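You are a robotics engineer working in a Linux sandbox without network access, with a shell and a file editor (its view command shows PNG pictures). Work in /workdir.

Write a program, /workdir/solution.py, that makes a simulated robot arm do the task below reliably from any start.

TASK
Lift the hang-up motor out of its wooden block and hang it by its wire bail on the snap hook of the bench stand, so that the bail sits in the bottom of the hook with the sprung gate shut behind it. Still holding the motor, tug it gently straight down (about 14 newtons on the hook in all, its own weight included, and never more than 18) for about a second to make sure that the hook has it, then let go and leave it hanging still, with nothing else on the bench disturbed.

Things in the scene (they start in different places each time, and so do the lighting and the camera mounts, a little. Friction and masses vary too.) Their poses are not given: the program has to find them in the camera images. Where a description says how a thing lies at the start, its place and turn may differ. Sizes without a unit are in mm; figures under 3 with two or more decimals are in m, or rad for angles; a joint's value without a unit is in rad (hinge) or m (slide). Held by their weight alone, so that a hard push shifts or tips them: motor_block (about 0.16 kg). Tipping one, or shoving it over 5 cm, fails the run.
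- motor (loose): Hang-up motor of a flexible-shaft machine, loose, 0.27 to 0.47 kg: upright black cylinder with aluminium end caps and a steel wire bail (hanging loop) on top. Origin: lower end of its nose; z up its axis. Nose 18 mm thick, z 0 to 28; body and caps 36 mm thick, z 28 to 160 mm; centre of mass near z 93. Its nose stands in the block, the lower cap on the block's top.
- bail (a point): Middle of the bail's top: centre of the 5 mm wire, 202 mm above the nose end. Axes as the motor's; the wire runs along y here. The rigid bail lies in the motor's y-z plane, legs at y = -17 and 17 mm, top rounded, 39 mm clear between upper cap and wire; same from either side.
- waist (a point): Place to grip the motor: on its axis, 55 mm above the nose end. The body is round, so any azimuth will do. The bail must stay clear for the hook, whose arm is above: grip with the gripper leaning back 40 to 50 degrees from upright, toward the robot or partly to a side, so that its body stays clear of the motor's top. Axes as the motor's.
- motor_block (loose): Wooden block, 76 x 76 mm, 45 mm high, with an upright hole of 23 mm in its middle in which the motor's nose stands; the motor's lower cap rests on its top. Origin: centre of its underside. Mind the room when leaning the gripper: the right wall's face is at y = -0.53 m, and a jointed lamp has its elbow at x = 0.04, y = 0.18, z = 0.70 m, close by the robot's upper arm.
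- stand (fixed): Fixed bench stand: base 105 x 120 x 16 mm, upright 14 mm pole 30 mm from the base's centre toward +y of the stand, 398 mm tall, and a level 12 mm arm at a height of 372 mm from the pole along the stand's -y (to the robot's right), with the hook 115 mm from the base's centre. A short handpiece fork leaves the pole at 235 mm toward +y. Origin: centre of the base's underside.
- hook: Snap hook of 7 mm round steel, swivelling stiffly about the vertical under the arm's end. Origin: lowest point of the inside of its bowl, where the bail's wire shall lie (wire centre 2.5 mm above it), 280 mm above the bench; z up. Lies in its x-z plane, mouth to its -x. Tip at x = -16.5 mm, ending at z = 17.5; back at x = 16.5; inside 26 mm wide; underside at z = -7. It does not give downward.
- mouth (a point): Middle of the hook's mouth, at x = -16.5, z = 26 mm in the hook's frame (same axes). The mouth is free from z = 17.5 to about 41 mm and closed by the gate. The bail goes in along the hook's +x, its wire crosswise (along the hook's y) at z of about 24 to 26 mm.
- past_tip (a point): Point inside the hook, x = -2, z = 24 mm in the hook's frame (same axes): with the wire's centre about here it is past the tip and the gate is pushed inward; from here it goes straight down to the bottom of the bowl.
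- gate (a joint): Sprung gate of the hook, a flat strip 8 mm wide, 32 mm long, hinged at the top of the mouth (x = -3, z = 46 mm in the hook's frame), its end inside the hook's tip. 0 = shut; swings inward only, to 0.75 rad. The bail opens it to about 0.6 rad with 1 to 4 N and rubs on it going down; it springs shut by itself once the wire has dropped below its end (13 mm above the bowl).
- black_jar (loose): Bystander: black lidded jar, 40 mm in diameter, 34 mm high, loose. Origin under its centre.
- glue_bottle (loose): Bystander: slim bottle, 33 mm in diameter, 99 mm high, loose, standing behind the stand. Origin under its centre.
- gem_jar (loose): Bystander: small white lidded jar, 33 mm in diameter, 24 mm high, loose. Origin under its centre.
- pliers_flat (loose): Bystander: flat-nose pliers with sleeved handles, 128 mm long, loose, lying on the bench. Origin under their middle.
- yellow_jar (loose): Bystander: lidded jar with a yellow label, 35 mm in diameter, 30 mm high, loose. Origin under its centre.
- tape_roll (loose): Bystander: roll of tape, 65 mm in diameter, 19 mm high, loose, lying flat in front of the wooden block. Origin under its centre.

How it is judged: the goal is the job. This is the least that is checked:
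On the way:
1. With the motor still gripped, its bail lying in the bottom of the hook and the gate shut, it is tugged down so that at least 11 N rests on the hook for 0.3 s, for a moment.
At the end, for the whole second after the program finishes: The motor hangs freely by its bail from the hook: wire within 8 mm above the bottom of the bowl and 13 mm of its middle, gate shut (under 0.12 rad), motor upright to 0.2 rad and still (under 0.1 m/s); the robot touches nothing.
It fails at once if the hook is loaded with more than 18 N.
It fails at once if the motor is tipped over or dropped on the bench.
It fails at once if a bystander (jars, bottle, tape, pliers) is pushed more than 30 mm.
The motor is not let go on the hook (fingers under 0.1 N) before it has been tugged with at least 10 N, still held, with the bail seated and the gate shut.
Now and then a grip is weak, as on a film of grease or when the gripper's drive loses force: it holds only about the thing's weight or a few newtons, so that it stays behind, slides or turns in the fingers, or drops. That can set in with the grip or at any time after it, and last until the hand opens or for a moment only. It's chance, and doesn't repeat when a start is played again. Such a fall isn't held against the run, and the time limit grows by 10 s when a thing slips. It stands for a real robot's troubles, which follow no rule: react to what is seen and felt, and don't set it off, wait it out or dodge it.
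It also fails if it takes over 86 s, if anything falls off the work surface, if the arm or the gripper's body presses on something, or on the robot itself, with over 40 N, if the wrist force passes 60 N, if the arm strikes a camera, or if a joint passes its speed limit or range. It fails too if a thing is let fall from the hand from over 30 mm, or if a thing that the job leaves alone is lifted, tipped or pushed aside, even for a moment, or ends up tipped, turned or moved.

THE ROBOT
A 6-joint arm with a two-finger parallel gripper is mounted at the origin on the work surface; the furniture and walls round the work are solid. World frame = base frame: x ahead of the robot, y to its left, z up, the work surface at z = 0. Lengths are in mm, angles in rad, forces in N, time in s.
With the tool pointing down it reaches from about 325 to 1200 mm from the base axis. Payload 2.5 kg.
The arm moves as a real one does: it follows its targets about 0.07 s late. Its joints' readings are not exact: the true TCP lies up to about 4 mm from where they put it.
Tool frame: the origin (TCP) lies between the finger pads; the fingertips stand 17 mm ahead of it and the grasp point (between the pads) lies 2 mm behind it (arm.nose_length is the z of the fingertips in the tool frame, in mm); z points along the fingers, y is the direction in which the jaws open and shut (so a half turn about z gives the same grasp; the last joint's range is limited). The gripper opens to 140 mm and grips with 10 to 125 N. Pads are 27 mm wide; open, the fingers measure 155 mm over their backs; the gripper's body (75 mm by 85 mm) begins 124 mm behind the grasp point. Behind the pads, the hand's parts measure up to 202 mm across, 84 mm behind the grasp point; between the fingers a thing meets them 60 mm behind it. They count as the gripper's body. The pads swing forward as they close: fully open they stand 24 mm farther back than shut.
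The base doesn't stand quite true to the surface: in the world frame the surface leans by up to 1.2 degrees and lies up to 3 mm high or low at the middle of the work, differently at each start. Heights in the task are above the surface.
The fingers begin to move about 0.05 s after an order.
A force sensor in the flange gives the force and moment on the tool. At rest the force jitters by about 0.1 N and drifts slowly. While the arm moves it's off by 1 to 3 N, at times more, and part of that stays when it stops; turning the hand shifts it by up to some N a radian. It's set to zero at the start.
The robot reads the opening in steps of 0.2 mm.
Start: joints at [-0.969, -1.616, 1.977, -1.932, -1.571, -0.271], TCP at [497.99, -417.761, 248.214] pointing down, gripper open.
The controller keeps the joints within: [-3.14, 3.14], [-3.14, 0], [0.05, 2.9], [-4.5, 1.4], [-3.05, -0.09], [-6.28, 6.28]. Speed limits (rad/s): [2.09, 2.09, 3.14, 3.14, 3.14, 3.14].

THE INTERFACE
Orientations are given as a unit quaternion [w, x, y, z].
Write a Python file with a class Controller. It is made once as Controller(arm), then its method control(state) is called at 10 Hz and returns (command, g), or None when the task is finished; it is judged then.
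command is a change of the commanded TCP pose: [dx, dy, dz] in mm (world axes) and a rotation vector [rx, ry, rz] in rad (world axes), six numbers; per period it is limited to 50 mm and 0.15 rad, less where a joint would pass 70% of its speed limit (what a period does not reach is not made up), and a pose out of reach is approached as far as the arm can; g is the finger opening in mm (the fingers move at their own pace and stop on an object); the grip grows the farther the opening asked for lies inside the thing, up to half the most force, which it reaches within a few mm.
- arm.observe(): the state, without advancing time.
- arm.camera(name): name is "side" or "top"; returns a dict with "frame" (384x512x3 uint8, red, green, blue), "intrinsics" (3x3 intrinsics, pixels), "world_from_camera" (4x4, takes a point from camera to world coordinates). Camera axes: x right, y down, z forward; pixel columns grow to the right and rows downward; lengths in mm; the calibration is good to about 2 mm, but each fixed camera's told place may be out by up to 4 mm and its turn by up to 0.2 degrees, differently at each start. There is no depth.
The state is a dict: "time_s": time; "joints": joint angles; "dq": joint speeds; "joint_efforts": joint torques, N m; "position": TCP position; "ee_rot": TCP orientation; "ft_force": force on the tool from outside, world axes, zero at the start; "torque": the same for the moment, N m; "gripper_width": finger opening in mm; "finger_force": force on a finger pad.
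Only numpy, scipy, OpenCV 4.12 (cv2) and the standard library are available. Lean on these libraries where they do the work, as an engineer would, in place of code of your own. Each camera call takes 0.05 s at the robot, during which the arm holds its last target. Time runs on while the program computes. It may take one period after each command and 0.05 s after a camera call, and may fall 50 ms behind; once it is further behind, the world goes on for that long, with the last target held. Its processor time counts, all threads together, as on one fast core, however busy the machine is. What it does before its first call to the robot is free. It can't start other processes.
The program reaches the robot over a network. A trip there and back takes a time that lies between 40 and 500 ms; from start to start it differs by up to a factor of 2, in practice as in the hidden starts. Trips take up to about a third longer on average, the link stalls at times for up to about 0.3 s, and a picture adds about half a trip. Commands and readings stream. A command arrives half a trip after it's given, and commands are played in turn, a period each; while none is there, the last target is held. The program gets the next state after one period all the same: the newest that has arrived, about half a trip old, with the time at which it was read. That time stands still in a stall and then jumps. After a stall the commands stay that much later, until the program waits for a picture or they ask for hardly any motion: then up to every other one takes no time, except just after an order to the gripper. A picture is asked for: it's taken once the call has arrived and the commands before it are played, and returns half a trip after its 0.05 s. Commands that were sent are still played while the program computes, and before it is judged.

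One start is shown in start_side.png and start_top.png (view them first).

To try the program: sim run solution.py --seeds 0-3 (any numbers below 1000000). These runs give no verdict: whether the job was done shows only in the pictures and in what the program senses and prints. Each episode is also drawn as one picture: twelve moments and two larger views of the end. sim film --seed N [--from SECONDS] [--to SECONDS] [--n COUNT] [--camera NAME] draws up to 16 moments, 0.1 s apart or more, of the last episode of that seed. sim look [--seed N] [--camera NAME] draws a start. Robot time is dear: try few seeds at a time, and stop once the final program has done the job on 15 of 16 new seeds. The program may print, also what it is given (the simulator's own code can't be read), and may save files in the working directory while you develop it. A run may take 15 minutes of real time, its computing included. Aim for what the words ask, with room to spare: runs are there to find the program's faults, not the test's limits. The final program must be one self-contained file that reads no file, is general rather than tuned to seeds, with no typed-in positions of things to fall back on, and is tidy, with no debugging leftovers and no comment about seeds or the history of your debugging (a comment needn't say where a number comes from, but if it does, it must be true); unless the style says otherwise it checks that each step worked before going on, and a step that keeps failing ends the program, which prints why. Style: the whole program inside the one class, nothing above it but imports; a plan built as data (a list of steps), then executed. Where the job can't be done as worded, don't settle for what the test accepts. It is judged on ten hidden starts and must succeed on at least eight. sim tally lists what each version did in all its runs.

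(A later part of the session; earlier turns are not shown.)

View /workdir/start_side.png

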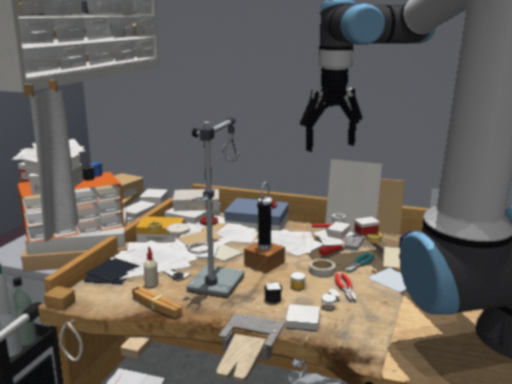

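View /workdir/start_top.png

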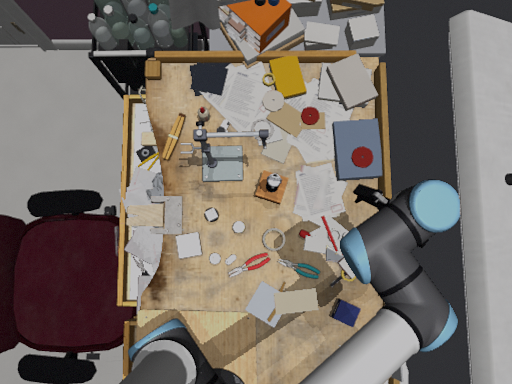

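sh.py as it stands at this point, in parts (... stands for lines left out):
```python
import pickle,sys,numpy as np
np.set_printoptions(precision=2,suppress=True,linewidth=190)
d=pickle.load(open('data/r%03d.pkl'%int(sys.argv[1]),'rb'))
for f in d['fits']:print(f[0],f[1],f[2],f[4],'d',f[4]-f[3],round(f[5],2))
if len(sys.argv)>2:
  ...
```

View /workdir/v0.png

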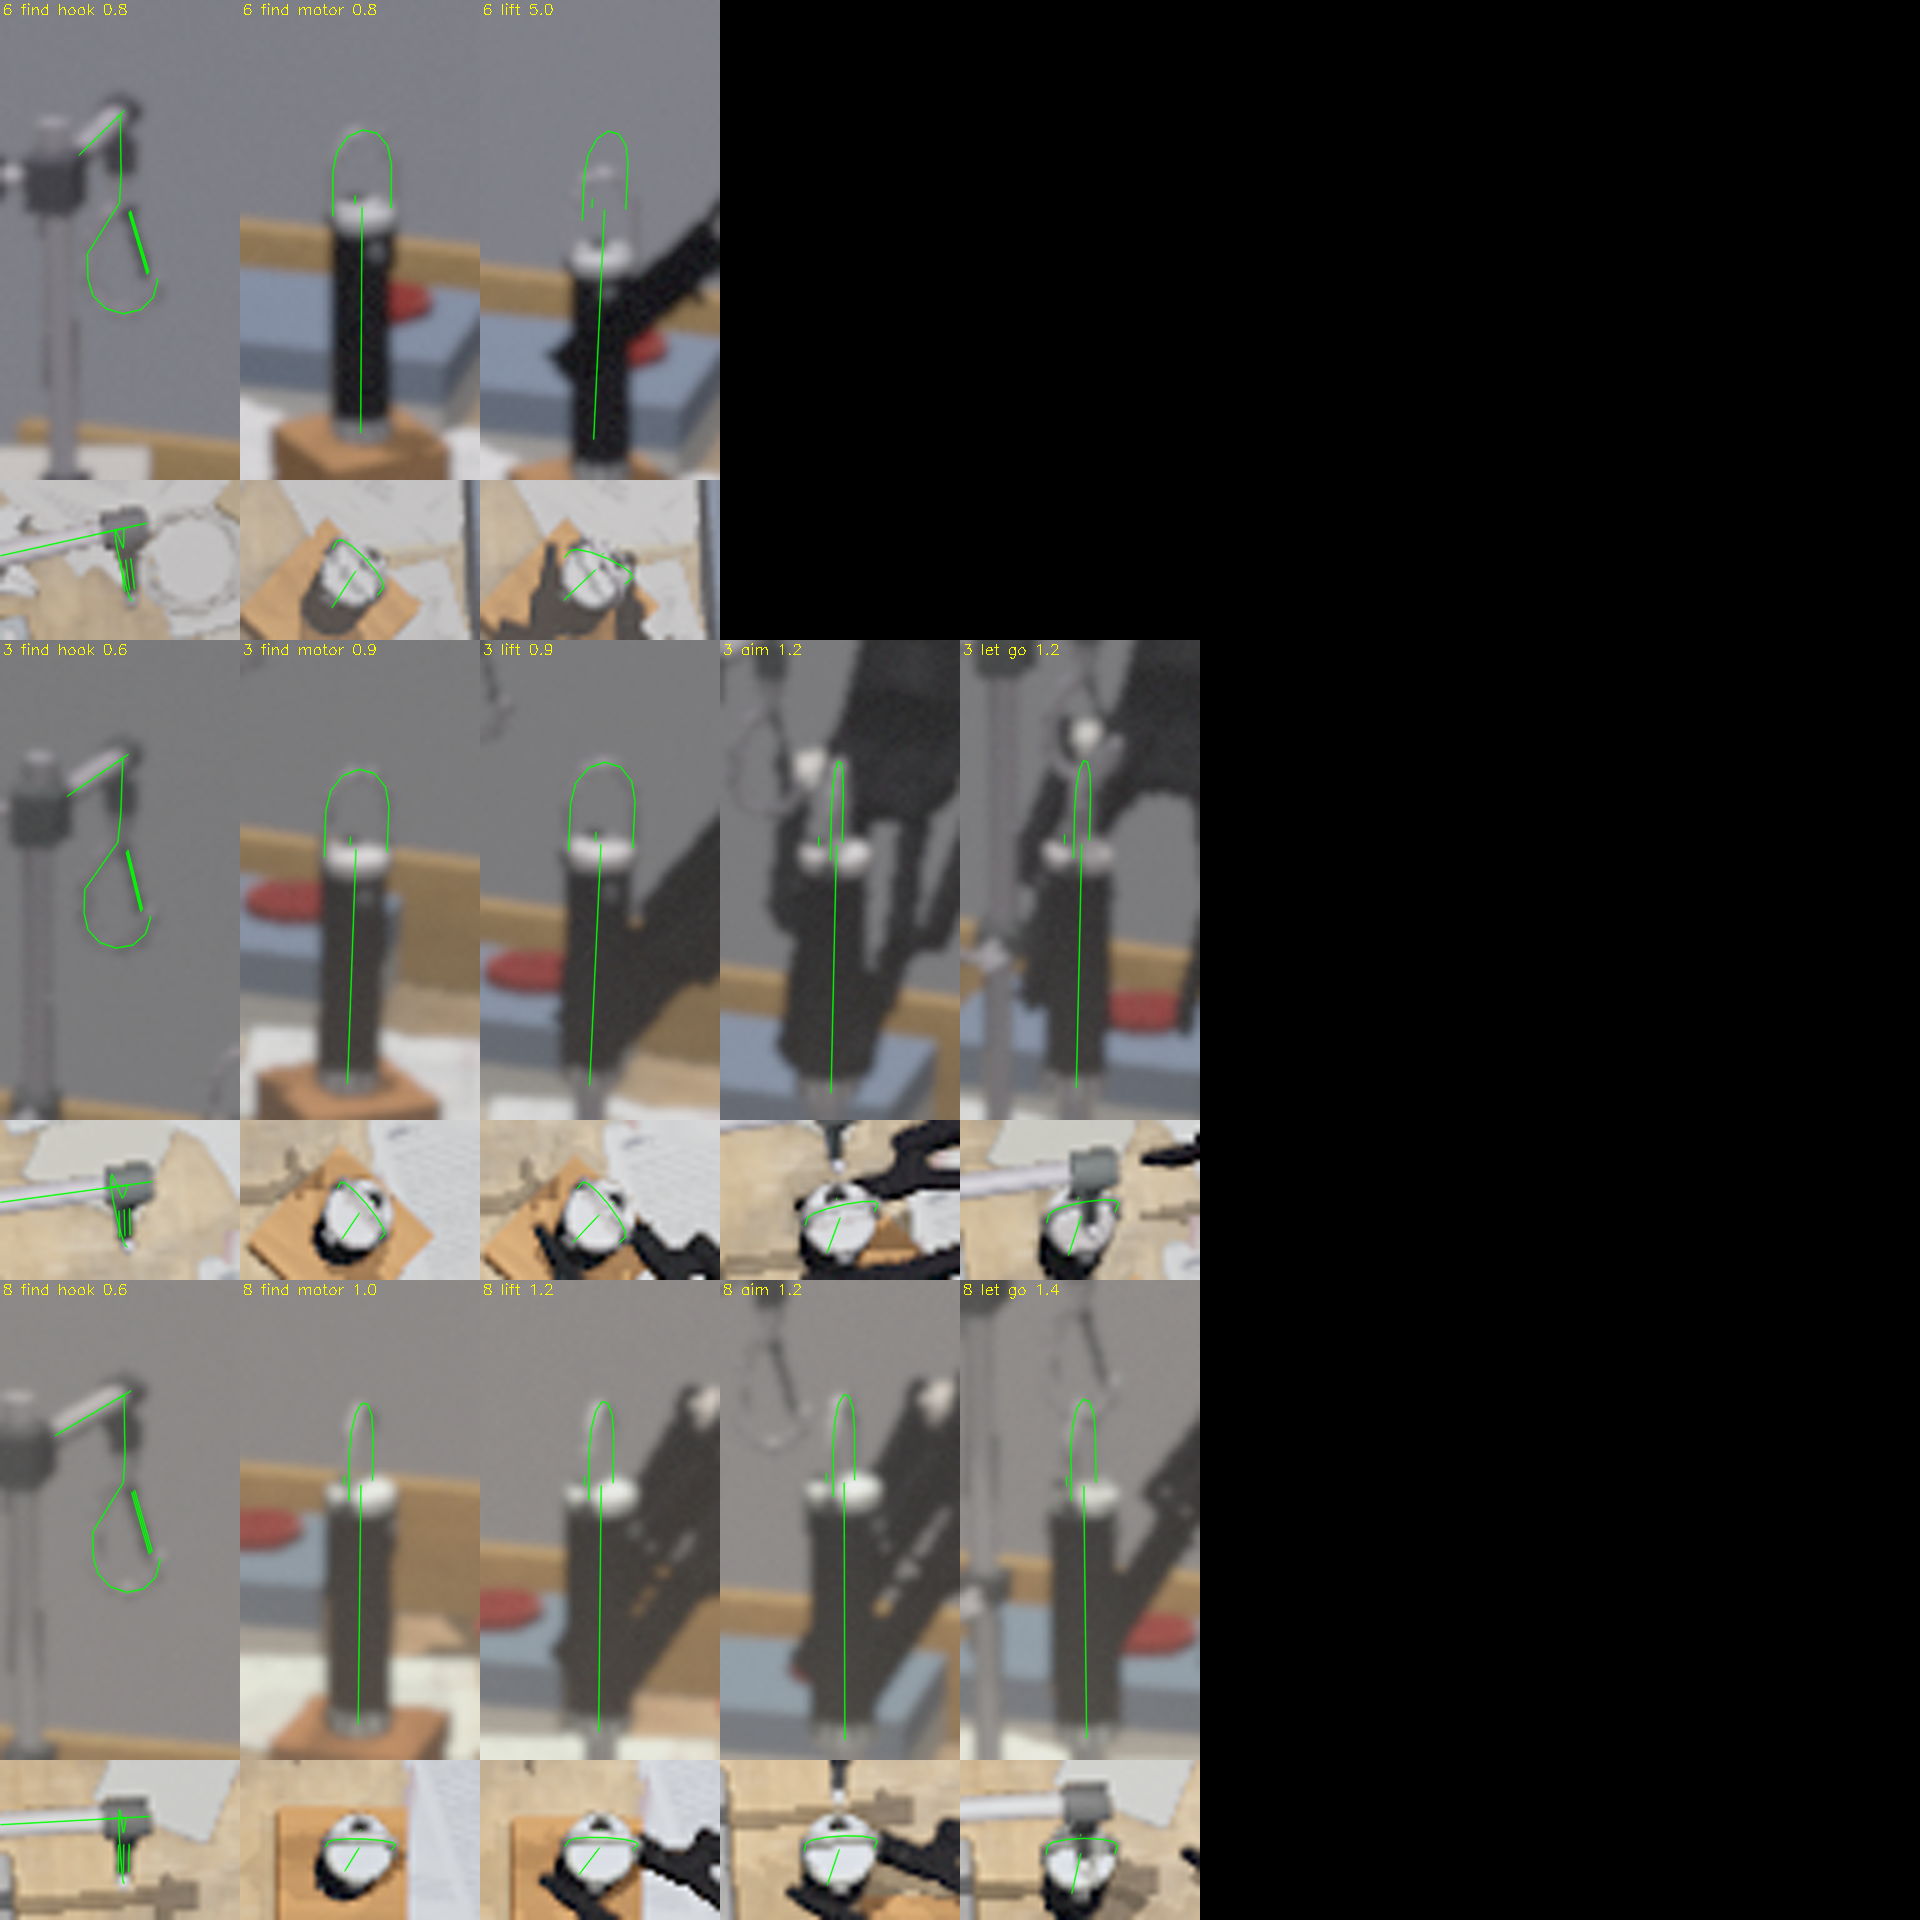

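```bash
cd /workdir; sim tally; python3 ov.py 1 4
```

View /workdir/v0.png

```text
version 1, probe.py: 2 runs, on seeds 0-1; peak wrist force 0 N, highest fall 0 mm, largest shift of a thing to be left alone 0 mm
version 2, probe.py: 8 runs, on seeds 2-9; peak wrist force 0 N, highest fall 0 mm, largest shift of a thing to be left alone 0 mm
version 3, dev.py: 1 runs, on seeds 0; peak wrist force 9 N, highest fall 0 mm, largest shift of a thing to be left alone 1 mm
version 4, dev.py: 8 runs, on seeds 1-8; peak wrist force 11 N, highest fall 0 mm, largest shift of a thing to be left alone 2 mm
The program as it stands hasn't run.
```

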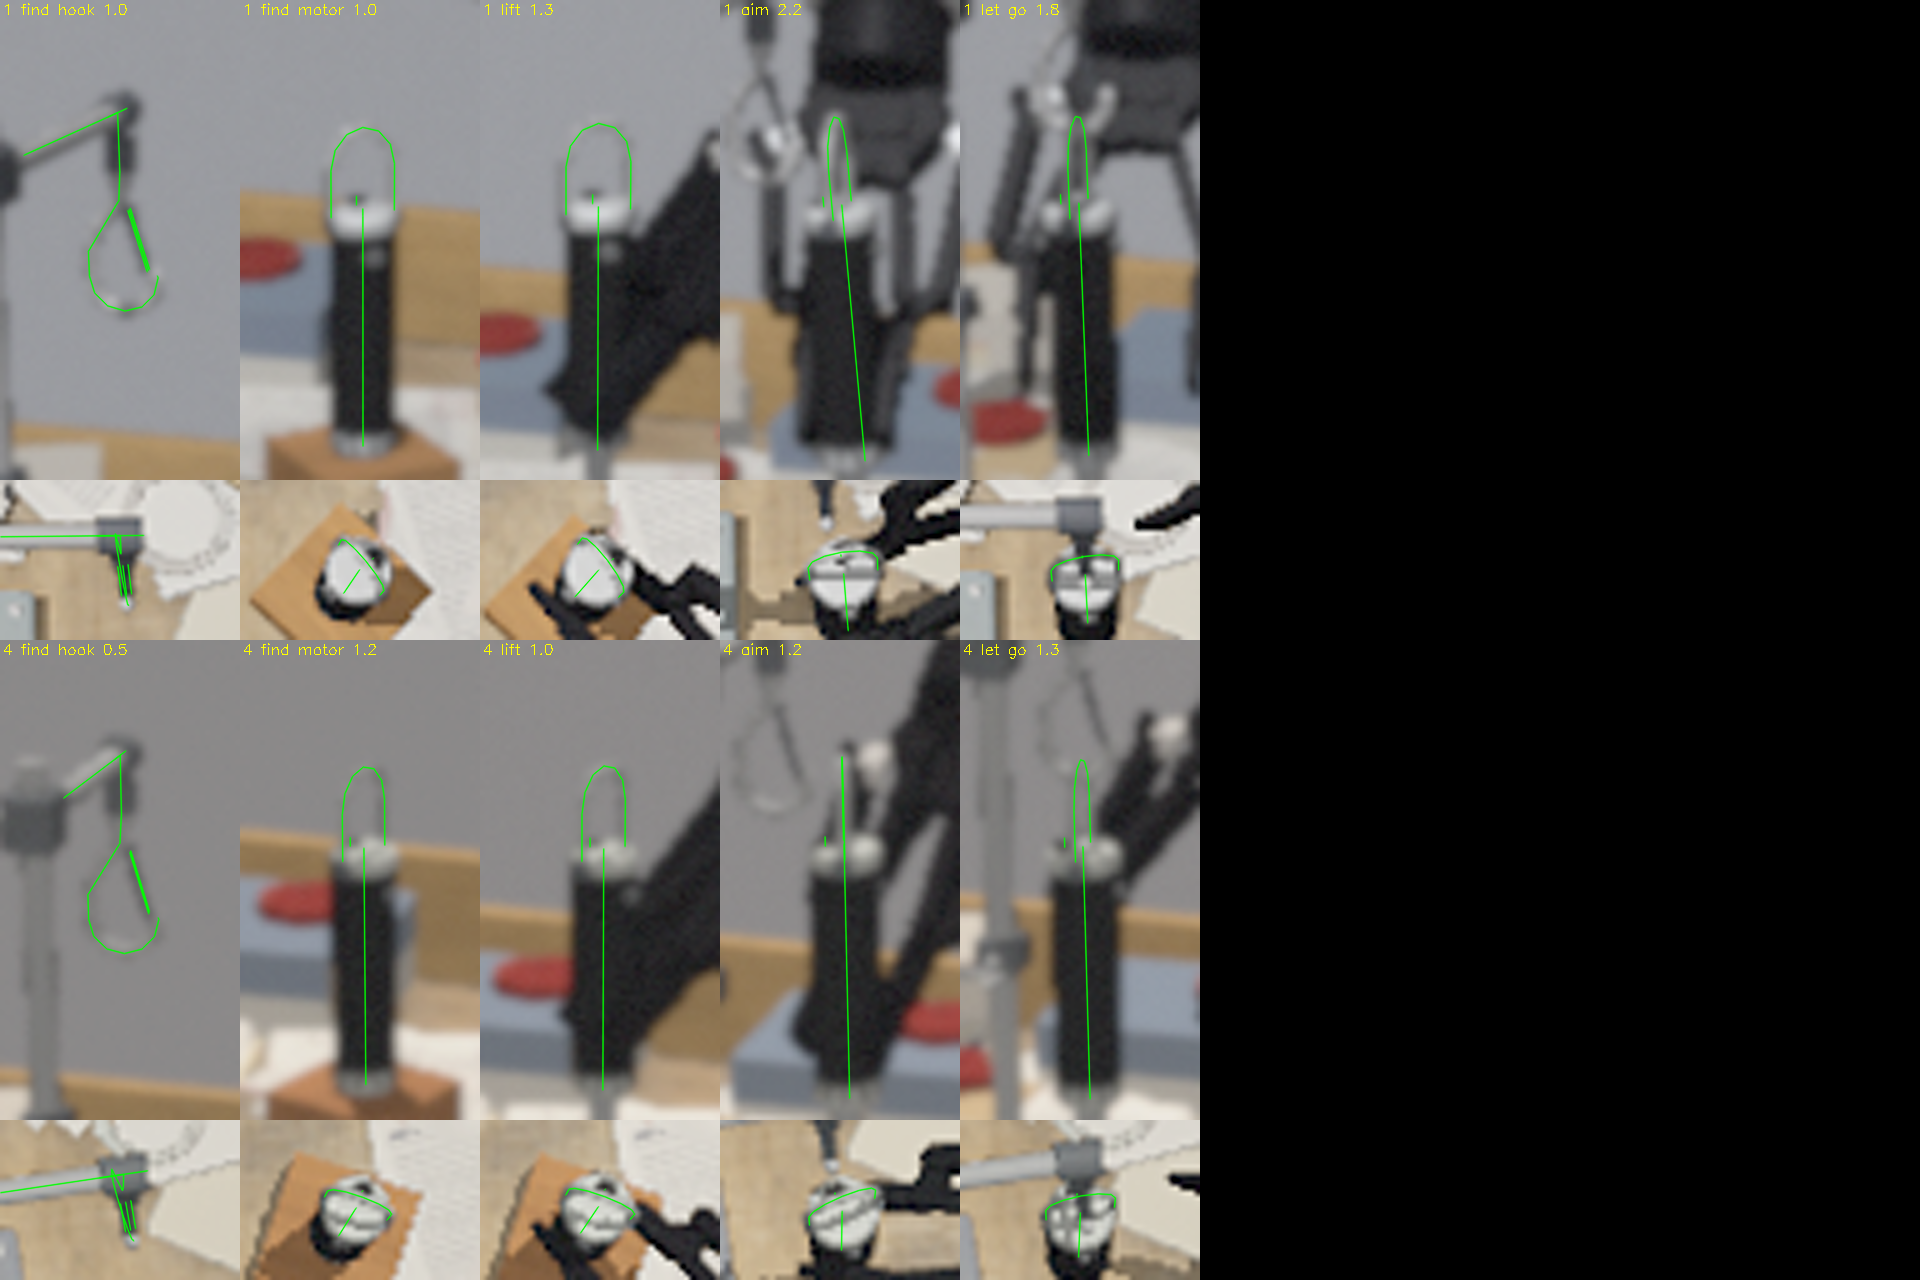

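```bash
cd /workdir; cp solution.py sol_v1.py; python3 - <<'E'
s=open('solution.py').read()
vision=s[s.index("    # ------------------------------------------------------------------ vision"):]
head='''import cv2
import numpy as np
from scipy.ndimage import map_coordinates
from scipy.optimize import approx_fprime, least_squares
from scipy.spatial.transform import Rotation as Rot


class Controller:
    """Hangs the motor on the snap hook, tugs it and lets go. Units: mm, rad, N, s.

    The hook and the motor are located by fitting drawn models to both cameras. The bail is located
    again right in front of the hook, so that errors of the cameras and of the arm cancel.
    Each step is a generator that yields one command per control period.
    """

    class Trouble(Exception):
        """A check failed."""

    PERIOD = 0.1
    TRIES = 3
    UP = np.array([0.0, 0.0, 1.0])

    # Points on the motor, from the middle of its upper cap's top. It is gripped
    # a little above the waist, which keeps the fingertips clear of the block.
    WIRE, WAIST, NOSE = 40.5 * UP, -98 * UP, -160 * UP
    LIFT = 42.0
    # Finger openings, and the finger force of a sound grip.
    OPEN, TOUCH, SHUT = 80.0, 36.0, 20.0
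    FIRM = 45.0
    # Places of the bail's wire in the hook's frame, and the load that the tug puts on the hook.
    BEFORE_MOUTH = np.array([-36.0, 0.0, 25.0])
    AT_MOUTH = np.array([-26.0, 0.0, 25.0])
    PAST_TIP = np.array([-3.5, 0.0, 24.5])
    BELOW_GATE = np.array([0.0, 0.0, 6.5])
    SEAT = np.array([0.0, 0.0, 2.5])
    TUG = 14.0
    # N/mm, a little more than arm and grip have, so that a tug comes up to its load from below.
    STIFFNESS = 13.5
    LAMP, WALL_Y = np.array([40.0, 180.0, 700.0]), -530.0

    # Pictures: blur (px) and noise (grey levels) per camera, rays per pixel side, brightness and two
    # colour differences from RGB, expected sizes of the shading terms, largest misfit of a true match.
    BLUR = {"side": 1.05, "top": 0.55}
    NOISE = {"side": 5.0, "top": 10.0}
    SUB = 3
    CHANNELS = np.array([[1 / 3, 1 / 3, 1 / 3], [0.4, 0, -0.4], [-0.25, 0.5, -0.25]], np.float32)
    SHADING = np.array([300.0, 50, 50, 30, 20, 20, 20, 20])
    MISFIT = 3.0

    def __init__(self, arm):
        self.arm = arm
        self.state = arm.observe()
        # What has been commanded so far.
        self.pos = np.array(self.state["position"], float)
        self.rot = Rot.from_quat(self.state["ee_rot"], scalar_first=True)
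        self.grip = self.OPEN
        self.hook = self.motor = None   # poses, as the cameras see them
        self.route = None               # the hand's waypoints
        self.held = None                # the motor's position and rotation in the hand
        self.picked = None              # the hand's pose when it gripped, and `held` as it was then
        self.free = None                # the force reading with the motor touching nothing
        self.weakest = 0.0              # the least finger force since gripping
        # Name, step, and the repair if its check fails. A repair returns the step to go on with.
        self.plan = [
            ("find hook", self.find_hook, None),
            ("find motor", self.find_motor, None),
            ("grasp", self.grasp, self.leave_in_block),
            ("lift", self.lift, self.recover),
            ("carry", self.carry, self.recover),
            ("aim", self.aim, self.recover),
            ("thread", self.thread, self.recover),
            ("seat", self.seat, self.recover),
            ("tug", self.tug, self.renew_grip),
            ("let go", self.let_go, None),
            ("inspect", self.inspect, None),
        ]
        self.run = self.execute()

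    def control(self, state):
        self.state = state
        self.weakest = min(self.weakest, state["finger_force"])
        return next(self.run, None)

    def execute(self):
        names = [name for name, _, _ in self.plan]
        failures = dict.fromkeys(names, 0)
        index = 0
        while index < len(self.plan):
            name, step, repair = self.plan[index]
            try:
                yield from step()
                index += 1
            except self.Trouble as trouble:
                print(f"{self.state['time_s']:.1f} s, {name}: {trouble}.")
                failures[name] += 1
                try:
                    self.require(failures[name] < self.TRIES, f"'{name}' keeps failing")
                    if repair:
                        index = names.index((yield from repair()))
                except self.Trouble as reason:
                    print(f"Giving up: {reason}.")
                    return
        print("The motor has been tugged and hangs still on the hook.")

    def require(self, condition, why):
        if not condition:
            raise self.Trouble(why)

    # ------------------------------------------------------------------ steps

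    def find_hook(self):
        yield from self.hold(1)
        cams = self.pictures()
        x, y, yaw = self.search_stand(cams)
        self.hook, misfit = self.fit(cams, self.hook_parts, [x, y, 280, yaw, 0, 0, 0, yaw],
                                     [15, 15, 10, 0.4, 0.01, 0.01, 8, 0.1], (3, 2, 1, 1))
        self.require(misfit < self.MISFIT and abs(self.hook[2] - 280) < 18, "the hook is not to be seen")

    def find_motor(self):
        yield from self.hold(1)
        cams = self.pictures()
        x, y, _ = self.search_motor(cams)
        spread = [15, 15, 10, 0.5, 0.02, 0.02, 4]
        pose = [x, y, self.hook[2] - 103, 0, 0, 0, self.hook[6]]
        pose, _ = self.fit(cams, self.motor_parts, pose, spread, (3, 2))
        self.motor, misfit = self.fit(cams, self.motor_parts, self.best_yaw(cams, pose), spread, (2, 1))
        self.require(misfit < self.MISFIT and abs(self.motor[2] - self.hook[2] + 103) < 12,
                     "the motor is not to be seen standing in its block")

    def grasp(self):
        self.route = self.choose_route()
        for key, speed in (("turned", 200), ("near", 170), ("grasp", 70)):
            yield from self.move(*self.hand(self.route[key]), speed)
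        yield from self.settle()
        self.remember(self.motor)
        self.picked = self.pos, self.rot, self.held
        yield from self.squeeze()
        self.require_grip()

    def lift(self):
        for command in self.move(self.pos + self.LIFT * self.UP, self.rot, 25):
            yield command
            self.require_grip()
        yield from self.check_motor(10)
        self.picked = *self.picked[:2], self.held

    def carry(self):
        rot = self.hand(self.route["hang"])[1]
        goal = self.tcp_for(self.BEFORE_MOUTH, rot)
        for pos, speed in ((np.r_[goal[:2], self.pos[2]], 100), (goal, 50)):
            yield from self.move(pos, rot, speed)
            self.require_grip()

    def aim(self):
        yield from self.check_motor(9)
        yield from self.move(self.tcp_for(self.AT_MOUTH, self.rot), self.rot, 15)
        yield from self.settle()
        self.free = yield from self.mean_force()
        self.require_grip()

    def thread(self):
        for command in self.creep(self.tcp_for(self.PAST_TIP, self.rot), 2.0, 6.5):
            yield command
            self.require_grip()
        self.require(np.linalg.norm(self.pos - self.tcp_for(self.PAST_TIP, self.rot)) < 0.5,
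                     "the bail does not pass the gate")

    def seat(self):
        if self.wire_place()[2] > self.BELOW_GATE[2]:
            yield from self.creep(self.tcp_for(self.BELOW_GATE, self.rot), 1.5, 6.0)
        yield from self.settle()
        # The sensor's zero wanders, but a large change means that the wire already touches.
        self.free = self.free + np.clip((yield from self.mean_force()) - self.free, -1.2, 1.2)
        for _ in range(self.TRIES):
            yield from self.creep(self.tcp_for(self.SEAT - 5 * self.UP, self.rot), 0.7, 2.5)
            yield from self.settle(1.2)
            if (yield from self.mean_force(2))[2] - self.free[2] > 1.5:
                break
        else:
            raise self.Trouble("the hook does not take the motor's weight")
        self.require(self.wire_place()[2] < self.SEAT[2] + 4, "the bail stops above the bottom of the hook")

    def tug(self):
        for _ in range(8):
            load = (yield from self.mean_force(3)) - self.free
            if load[2] > self.TUG - 1:
                load = (yield from self.mean_force(4)) - self.free
                if load[2] > self.TUG - 2:
                    return
            give_way = np.clip(load[:2] / self.STIFFNESS, -0.3, 0.3)
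            yield from self.nudge(np.r_[give_way, (load[2] - self.TUG - 0.3) / self.STIFFNESS])
        raise self.Trouble(f"the fingers slide on the motor at a load of {load[2]:.1f} N")

    def let_go(self):
        yield from self.unload()
        yield from self.release()
        self.motor = self.expected_motor()
        yield from self.move(self.pos + 55 * self.backward(), self.rot, 60)
        yield from self.settle()

    def inspect(self):
        noses = []
        for _ in range(2):
            yield from self.hold(2)
            pose, misfit = self.fit(self.pictures(), self.motor_parts, self.motor,
                                    [6, 6, 8, 0.2, 0.02, 0.02, 0.3], (3, 1))
            wire = self.in_hook(self.point(pose, self.WIRE))
            self.require(misfit < self.MISFIT and np.linalg.norm(wire - self.SEAT) < 8,
                         "the motor is not to be seen in the bottom of the hook")
            noses.append(self.point(pose, self.NOSE))
        self.require(np.linalg.norm(noses[1] - noses[0]) < 6, "the motor still swings")

    # ------------------------------------------------------------------ repairs

    def recover(self):
        """See where the motor has got to after a slip or a collision, and go on from there."""
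        yield from self.settle(2.0)
        if self.state["gripper_width"] < self.TOUCH - 8:
            print("The motor has left the fingers.")
            return (yield from self.leave_in_block())
        self.remember(self.see_motor())
        wire = self.wire_place()
        if abs(wire[0]) < 11 and abs(wire[1]) < 12 and -4 < wire[2] < 35:
            return "seat"
        if wire[0] > self.BEFORE_MOUTH[0] + 4 and abs(wire[1]) < 30 and wire[2] > -12:
            self.free = yield from self.mean_force()
            out = self.turn(self.hook).apply([self.BEFORE_MOUTH[0] - wire[0], 0, 0])
            yield from self.creep(self.pos + out, 2.0, 9.0)
            self.require(self.wire_place()[0] < self.AT_MOUTH[0], "the bail is caught on the hook")
        return (yield from self.put_back())

    def put_back(self):
        """Stand the motor in its block again, for a fresh grip."""
        pos, rot, (first_pos, first_rot) = self.picked
        axis, first_axis = self.held[1].apply(self.UP), first_rot.apply(self.UP)
        turned = np.arcsin(np.cross(first_axis, axis)[1])
        if abs(turned) < 0.06:
            home = pos + (first_pos - self.held[0]) @ first_axis * self.UP
        else:
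            nose = pos + rot.apply(first_pos + first_rot.apply(self.NOSE))
            rot = rot * Rot.from_rotvec([0, -turned, 0])
            home = nose - rot.apply(self.held[0] + self.held[1].apply(self.NOSE))
        lowest = self.point(self.expected_motor(), self.NOSE)[2] - self.motor[2] - self.NOSE[2]
        if lowest < 22 and np.linalg.norm((self.pos - pos)[:2]) < 1:
            # The nose is still in the hole.
            yield from self.move(self.pos - max(lowest - 3, 0) * self.UP, self.rot, 25)
            yield from self.settle()
            return (yield from self.leave_in_block())
        above = home + self.LIFT * self.UP
        self.require(self.room(above[None], rot.apply([self.UP])) > -15, "there is no room to put the motor back")
        yield from self.move(self.pos + (self.LIFT - lowest) * self.UP, self.rot, 40)
        yield from self.move(above, rot, 80)
        ring = [r * np.array([np.cos(a), np.sin(a), 0]) for r in (3, 6) for a in np.radians([0, 180, 60, 240, 120, 300])]
        for offset in [np.zeros(3), *ring]:
            yield from self.move(home + offset + 33 * self.UP, rot, 20)
            yield from self.settle()
            self.free = yield from self.mean_force(2)
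            yield from self.creep(home + offset + 22 * self.UP, 2.0, 2.5)
            yield from self.settle(2.5)
            if self.force()[2] - self.free[2] < 2:
                yield from self.creep(home + offset + 2 * self.UP, 3.0, 6.0)
                return (yield from self.leave_in_block())
            yield from self.move(np.r_[self.pos[:2], home[2] + 33], rot, 20)
        raise self.Trouble("the motor's nose does not find the block's hole")

    def leave_in_block(self):
        """Open the hand and draw it back far enough for the cameras to find the motor afresh."""
        yield from self.release()
        yield from self.move(self.pos + 50 * self.backward(), self.rot, 80)
        yield from self.move(*self.hand(self.route["near"]), 100)
        yield from self.settle()
        return "find motor"

    def renew_grip(self):
        """The shut gate keeps the bail in, so the grip has to be renewed with the motor on the hook."""
        yield from self.unload()
        print("Opening the hand on the hook for a fresh grip.")
        yield from self.release()
        yield from self.move(self.pos + 5 * self.UP, self.rot, 20)
        yield from self.squeeze()
        return "tug"

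    # ------------------------------------------------------------------ motion

    def force(self):
        return np.array(self.state["ft_force"], float)

    def backward(self):
        """The level direction from the fingertips toward the wrist."""
        way = -self.rot.apply(self.UP) * [1, 1, 0]
        return way / np.linalg.norm(way)

    def command(self, pos, rot):
        change = np.r_[pos - self.pos, (rot * self.rot.inv()).as_rotvec()]
        self.pos, self.rot = pos, rot
        return change, float(self.grip)

    def hold(self, periods):
        for _ in range(periods):
            yield self.command(self.pos, self.rot)

    def move(self, pos, rot, speed):
        """A straight move that starts and stops softly, at the given mean speed."""
        start, start_rot = self.pos, self.rot
        turn = (rot * start_rot.inv()).as_rotvec()
        duration = max(np.linalg.norm(pos - start) / speed, np.linalg.norm(turn) / 0.75, 0.3)
        for phase in np.linspace(0, np.pi, int(duration / self.PERIOD) + 2)[1:]:
            share = (1 - np.cos(phase)) / 2
            yield self.command(start + share * (pos - start), Rot.from_rotvec(share * turn) * start_rot)

    def settle(self, within=0.6):
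        """Wait until the readings show the arm at rest where it was sent."""
        for _ in range(25):
            if np.linalg.norm(self.state["position"] - self.pos) < within and np.abs(self.state["dq"]).max() < 0.01:
                return
            yield from self.hold(1)
        self.require(np.linalg.norm(self.state["position"] - self.pos) < 3, "the arm has not gone where it was sent")

    def mean_force(self, count=4):
        """The mean of the next few distinct force readings."""
        readings = {}
        while len(readings) < count:
            yield from self.hold(1)
            readings[self.state["time_s"]] = self.force()
        return np.mean(list(readings.values()), axis=0)

    def creep(self, goal, lead, limit):
        """Move straight toward a goal until the force has changed by `limit`.

        The command is never more than `lead` beyond where the arm was last seen,
        so that late readings cannot lead to a hard push.
        """
        way = (goal - self.pos) / (np.linalg.norm(goal - self.pos) + 1e-9)
        for _ in range(200):
            left = (goal - self.pos) @ way
            if left < 1e-3 or np.linalg.norm(self.force() - self.free) > limit:
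                return
            step = min(left, lead / 3, lead - (self.pos - self.state["position"]) @ way)
            yield self.command(self.pos + max(step, 0) * way, self.rot)

    def nudge(self, step):
        """Make a small move in contact and wait until the readings show all of it."""
        before, length = np.array(self.state["position"]), np.linalg.norm(step) + 1e-9
        for _ in range(3):
            yield self.command(self.pos + step / 3, self.rot)
        seen = {}
        for _ in range(18):
            yield from self.hold(1)
            seen[self.state["time_s"]] = (self.state["position"] - before) @ step / length
            *_, earlier, latest = 0, *seen.values()
            if latest > 0.25 * length and latest - earlier < 0.02:
                return

    def unload(self):
        """Raise the hand until the hook carries little more than the motor's weight."""
        load = (yield from self.mean_force(1))[2] - self.free[2]
        if load > 6:
            yield from self.nudge((load - 4) / 11 * self.UP)

    def squeeze(self):
        """Close the fingers gently and wait for the full grip."""
        for self.grip in np.r_[np.linspace(58, self.TOUCH - 4, 12), self.SHUT]:
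            yield from self.hold(1)
        for _ in range(18):
            if self.state["finger_force"] > self.FIRM:
                break
            yield from self.hold(1)
        yield from self.hold(2)
        self.weakest = self.state["finger_force"]

    def release(self):
        """Open the fingers gently and wait until they are open."""
        for self.grip in np.r_[np.linspace(self.TOUCH - 4, 42, 10), np.linspace(46, self.OPEN, 6)]:
            yield from self.hold(1)
        for _ in range(20):
            if self.state["gripper_width"] > 60:
                return
            yield from self.hold(1)
        raise self.Trouble("the fingers do not open")

    # ------------------------------------------------------------------ room for the arm

    @staticmethod
    def hand(waypoint):
        """TCP position and orientation of waypoints (x, y, z, azimuth, lean)."""
        azimuth, lean = waypoint[..., 3], waypoint[..., 4]
        return waypoint[..., :3], Rot.from_euler("ZYX", np.stack([azimuth, -lean, np.full_like(lean, np.pi)], -1))

    def room(self, tcp, tool):
        """The least gap that the arm (a UR10e) leaves to the lamp, the wall and its own shoulder,
        over rows of TCP positions and tool directions."""
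        wrist3 = tcp - 342.5 * tool
        pan = np.arctan2(wrist3[:, 1], wrist3[:, 0]) - np.arcsin(
            np.minimum(174.15 / np.hypot(wrist3[:, 0], wrist3[:, 1]), 1))
        ahead = np.stack([np.cos(pan), np.sin(pan), np.zeros_like(pan)], 1)
        left = np.cross(self.UP, ahead)
        link = np.cross(tool, left)
        wrist1 = wrist3 - 119.85 * link / np.linalg.norm(link, axis=1, keepdims=True) - 174.15 * left
        out, up = (wrist1 * ahead).sum(1), wrist1[:, 2] - 180.7
        span = np.hypot(out, up)
        rise = np.arctan2(up, out) + np.arccos(np.clip((612.7**2 + span**2 - 571.55**2) / (2 * 612.7 * span), -1, 1))
        upper_arm = np.cos(rise)[:, None] * ahead + np.sin(rise)[:, None] * self.UP
        lamp = np.linalg.norm(np.cross(self.LAMP - 180.7 * self.UP - 176 * left, upper_arm), axis=1) - 75
        wall = np.minimum(wrist1[:, 1] - 20 * left[:, 1], wrist3[:, 1]) - self.WALL_Y - 55
        return min(lamp.min(), wall.min(), span.min() - 210)

    def choose_route(self):
        """Waypoints with the azimuth, lean and skew of the bail that leave the arm most room all along."""
        waist = self.point(self.motor, self.WAIST)
        before, inside = (self.point(self.hook, place) - self.WIRE + self.WAIST
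                          for place in (self.BEFORE_MOUTH, self.PAST_TIP))
        turn = (self.hook[3] - self.motor[3] + np.pi / 2) % np.pi - np.pi / 2
        azimuth, pitch, _ = self.rot.as_euler("ZYX")
        start = np.r_[self.pos, azimuth, -pitch]
        best_score, best = -np.inf, None
        for lean in np.radians([41, 45, 49]):
            for skew in (0, -0.2, 0.2):
                for azimuth in np.arange(-0.3, 1.5, 0.1):
                    hang = azimuth + turn + skew
                    near = waist + [-65 * np.cos(azimuth), -65 * np.sin(azimuth), 15]
                    route = {
                        "start": start,
                        "turned": np.r_[waist[0] + 20, waist[1] - 135, 150, azimuth, 0.1],
                        "near": np.r_[near, azimuth, 0.5],
                        "grasp": np.r_[waist, azimuth, lean],
                        "lift": np.r_[waist + self.LIFT * self.UP, azimuth, lean],
                        "under": np.r_[before[:2], waist[2] + self.LIFT, hang, lean],
                        "hang": np.r_[before, hang, lean],
                        "inside": np.r_[inside, hang, lean],
                    }
                    if self.route:
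                        # On a second try the hand is near the motor already.
                        route["turned"] = (start + route["near"]) / 2
                    corners = np.array(list(route.values()))
                    tcp, rot = self.hand(np.linspace(corners[:-1], corners[1:], 5)[1:].reshape(-1, 5))
                    room = self.room(tcp, rot.apply(self.UP))
                    score = min(room, 50) - 60 * abs(skew) - 40 * abs(lean - np.pi / 4) - 15 * max(hang - 1, 0)
                    if room > -10 and score > best_score:
                        best_score, best = score, route
        self.require(best, "the arm has no room between the lamp and the wall")
        return best

    # ------------------------------------------------------------------ the motor in the hand

    def require_grip(self):
        self.require(self.weakest > self.FIRM, "the grip is weak")

    def check_motor(self, sideways):
        """Check in the pictures that the motor sits in the hand as before, and note exactly how."""
        yield from self.settle()
        self.require_grip()
        expected, seen = self.expected_motor(), self.see_motor()
        shift = seen - expected
        self.require(abs(shift[2]) < 4 and np.linalg.norm(shift[:2]) < sideways and np.linalg.norm(shift[4:6]) < 0.09,
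                     "the motor has moved in the fingers")
        self.remember(seen)

    def remember(self, motor):
        self.held = self.rot.inv().apply(motor[:3] - self.pos), self.rot.inv() * self.turn(motor)

    def pose_of(self, pos, rot):
        swing = Rot.align_vectors(rot.apply(self.UP), self.UP)[0]
        return np.r_[pos, (swing.inv() * rot).as_rotvec()[2], swing.as_rotvec()[:2], self.hook[6]]

    def expected_motor(self):
        return self.pose_of(self.pos + self.rot.apply(self.held[0]), self.rot * self.held[1])

    def see_motor(self):
        """The gripped motor's pose: where it is expected, or else slid or turned between the pads."""
        cams, pads = self.pictures(), self.rot.apply([0, 1, 0])
        found = []
        for guess in self.slipped_poses(cams):
            found.append(self.fit(cams, self.motor_parts, guess, [6, 6, 10, 0.2, 0.02, 0.02, 0.3], (3, 2, 1), pads))
            if found[-1][1] < 0.6 * self.MISFIT:
                break
        pose, misfit = min(found, key=lambda fit: fit[1])
        self.require(misfit < self.MISFIT, "the motor is not to be seen in the hand")
        return pose

    def slipped_poses(self, cams):
        """The likeliest poses of the motor between the pads, going by its bright cap on its black body."""
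        cap, rot = self.rot.apply(self.held[0]), self.rot * self.held[1]
        angles, slides = np.arange(-0.9, 0.91, 0.03), np.arange(-100, 31, 2.5)
        swings = Rot.from_rotvec(angles[:, None] * self.rot.apply([0, 1, 0]))
        axes = swings.apply(rot.apply(self.UP))[:, None]
        caps = self.pos + swings.apply(cap)[:, None] + slides[:, None] * axes
        tone = {name: cv2.GaussianBlur(np.log(cam["frame"].min(2) + np.float32(20)), (0, 0), 1.5)
                for name, cam in cams.items()}

        def sample(name, z):
            return map_coordinates(tone[name], self.project(cams[name], caps + z * axes).T[::-1], order=1,
                                   mode="nearest").T

        body = [sample("side", z) for z in range(-20, -110, -12)]
        score = 2 * sample("side", -2) + sample("side", -135) + sample("top", 0) - 2 * np.mean(body, 0) - 2 * body[0]
        poses = []
        for _ in range(2):
            i, j = np.unravel_index(score.argmax(), score.shape)
            score[np.linalg.norm(caps - caps[i, j], axis=2) < 15] = -np.inf
            poses.append(self.pose_of(caps[i, j], swings[i] * rot))
        expected = self.expected_motor()
        if np.linalg.norm(poses[0][:3] - expected[:3]) < 12:
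            return [expected, poses[0]]
        return [poses[0], expected, poses[1]]

    def in_hook(self, point):
        return self.turn(self.hook).inv().apply(point - self.hook[:3])

    def wire_offset(self, rot):
        return rot.apply(self.held[0] + self.held[1].apply(self.WIRE))

    def wire_place(self):
        """Where the bail's wire is in the hook's frame, going by the arm's readings."""
        return self.in_hook(self.state["position"] + self.wire_offset(self.rot))

    def tcp_for(self, place, rot):
        """The TCP position that puts the bail's wire at a place in the hook's frame."""
        return self.point(self.hook, place) - self.wire_offset(rot)

'''
vision=vision.replace('''margins):
        """Refine a pose against both pictures, one pass per margin (px). Returns the pose and its misfit."""''','''margins, pads=(0, 0, 0)):
        """Refine a pose against both pictures, in one pass per margin (px). Returns the pose and its misfit.

        `spread` is how far each number may be from the guess; the model's z axis is kept square to `pads`.
        """''')
vision=vision.replace('''found = [2 * (pose + change - guess) / spread]''','''found = [2 * (pose + change - guess) / spread, [1000 * self.turn(pose + change).apply(self.UP) @ pads]]''')
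open('solution.py','w').write(head+vision)
w=open('wrap.txt').read()
w=w.replace("s.plan[:]=[(n,named(n,f)) for n,f in s.plan]","s.plan[:]=[(n,named(n,f),r and named('R'+n,r)) for n,f,r in s.plan]").replace("yield from f()","return (yield from f())").replace("spread,margins)","spread,*a)")
open('wrap.txt','w').write(w)
E
cat > t6.py <<'E'
# offline: perturb the believed in-hand pose and see whether the search recovers the true one
import pickle,time,numpy as np
from solution import Controller as C,Rot
np.set_printoptions(precision=2,suppress=True,linewidth=170)
rng=np.random.default_rng(0)
for r in range(9):
    d=pickle.load(open('data/r%03d.pkl'%r,'rb'));hook=d['fits'][0][4]
    for f in d['fits']:
        if f[0] not in('lift','aim'):continue
        t,_,cams=d['pics'][f[1]];l=[l for l in d['log'] if l[1]['time_s']<t][-1]
        c=C.__new__(C);c.hook=hook;c.pos=l[1]['position'];c.rot=Rot.from_quat(l[1]['ee_rot'],scalar_first=True);c.pictures=lambda:cams
        out=[]
        for k in range(3):
            c.remember(f[3])
            if k:
                S=Rot.from_rotvec([0,rng.uniform(-.5,.5)*(k-1),0]);c.held=(S.apply(c.held[0]+rng.uniform(5,60)*c.held[1].apply(c.UP)),S*c.held[1])
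            try:p=c.see_motor();out.append(str((p-f[4])[:6]))
            except c.Trouble:out.append('FAIL')
        print(r,f[0],*out)
E
export OMP_NUM_THREADS=1 OPENBLAS_NUM_THREADS=1; python3 t6.py
```

```text
0 lift [ 0.13 -0.04 -0.07  0.    0.01  0.  ] [ 0.08 -0.12 -0.06  0.    0.01  0.  ] [-0.03  0.03 -0.23 -0.09  0.01  0.  ]
0 aim [ 0.09 -0.22 -0.08 -0.    0.01  0.02] [ 1.53 -1.07 -0.93  0.09  0.07  0.04] [ 1.16 -0.77 -0.43  0.07  0.05  0.03]
0 aim [ 0.45 -0.24 -0.07  0.02  0.01  0.03] [ 0.99 -0.85 -0.37  0.04  0.03  0.04] [ 1.28 -0.66 -0.29  0.07  0.03  0.04]
1 lift [-0.3   4.64  1.38 -0.02 -0.04  0.01] [-0.36  3.67  1.44 -0.04 -0.04  0.  ] [-0.37  3.41  1.05  0.01 -0.04  0.  ]
1 aim [ 0.28 -0.07  0.06 -0.04 -0.   -0.05] [ 0.83 -0.79 -0.45 -0.02  0.06 -0.03] [ 0.96 -1.14 -0.65 -0.05  0.06 -0.03]
2 lift [ 0.    0.09  0.06  0.   -0.01 -0.01] [-0.15  0.25  0.11  0.02 -0.01 -0.01] [-0.1   0.15  0.1   0.01 -0.01 -0.01]
2 aim [ 0.13 -0.16 -0.09  0.   -0.03 -0.02] [-0.46  0.39  0.32 -0.02  0.   -0.03] [-0.27  0.24  0.22 -0.03 -0.01 -0.03]
3 lift [ 0.21 -0.37 -0.06  0.   -0.03 -0.01] [ 0.25 -0.42 -0.09 -0.   -0.03 -0.01] [ 0.41 -0.24 -0.07 -0.01 -0.03 -0.  ]
3 aim [-0.02 -0.07 -0.27  0.01 -0.01 -0.02] [ 0.07 -0.12 -0.35  0.02  0.01 -0.02] [ 0.09 -0.16 -0.34  0.01 -0.   -0.02]
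4 lift [ 0.02 -0.11 -0.08  0.   -0.01 -0.  ] [-0.02 -0.21 -0.07  0.01 -0.01 -0.  ] [-0.03 -0.21 -0.12  0.01 -0.01 -0.01]
4 aim [-0.23  0.16  0.1  -0.06 -0.01 -0.01] [-0.    0.41 -0.   -0.   -0.01 -0.01] [-0.63 -1.87 -0.52 -0.09  0.04 -0.02]
5 lift [ 0.1  -0.16 -0.   -0.   -0.02 -0.01] [ 0.16 -0.11  0.01 -0.02 -0.02 -0.01] [ 0.16 -0.11  0.03 -0.01 -0.02 -0.01]
5 aim [-0.17 -0.07  0.11 -0.03 -0.   -0.01] [-0.44 -0.46  0.07 -0.07  0.01 -0.02] [-0.51 -0.28  0.14 -0.08  0.01 -0.02]
6 lift [  2.77  -1.3  -23.83  -0.6   -0.03   0.04] [  2.86  -1.48 -23.9   -0.66  -0.03   0.04] [  2.43  -1.27 -23.71  -0.54  -0.03   0.04]
7 lift [-0.01 -0.11 -0.08  0.   -0.01 -0.01] [-0.06 -0.08 -0.14  0.   -0.01 -0.01] [-0.02 -0.21 -0.22  0.   -0.01 -0.01]
7 aim [ 0.02  0.   -0.09 -0.   -0.01 -0.01] [-0.09 -0.14 -0.07 -0.01  0.   -0.01] [ 0.01 -0.13 -0.06 -0.01  0.   -0.01]
8 lift [-0.1   0.16  0.1   0.   -0.01 -0.01] [-0.12  0.16  0.09 -0.01  0.   -0.01] [-0.13  0.18  0.03 -0.01  0.   -0.01]
8 aim [-0.03  0.1   0.1   0.01 -0.02 -0.01] [-0.34  0.3   0.26 -0.01  0.01 -0.02] [-0.33  0.32  0.24 -0.02  0.   -0.02]
```

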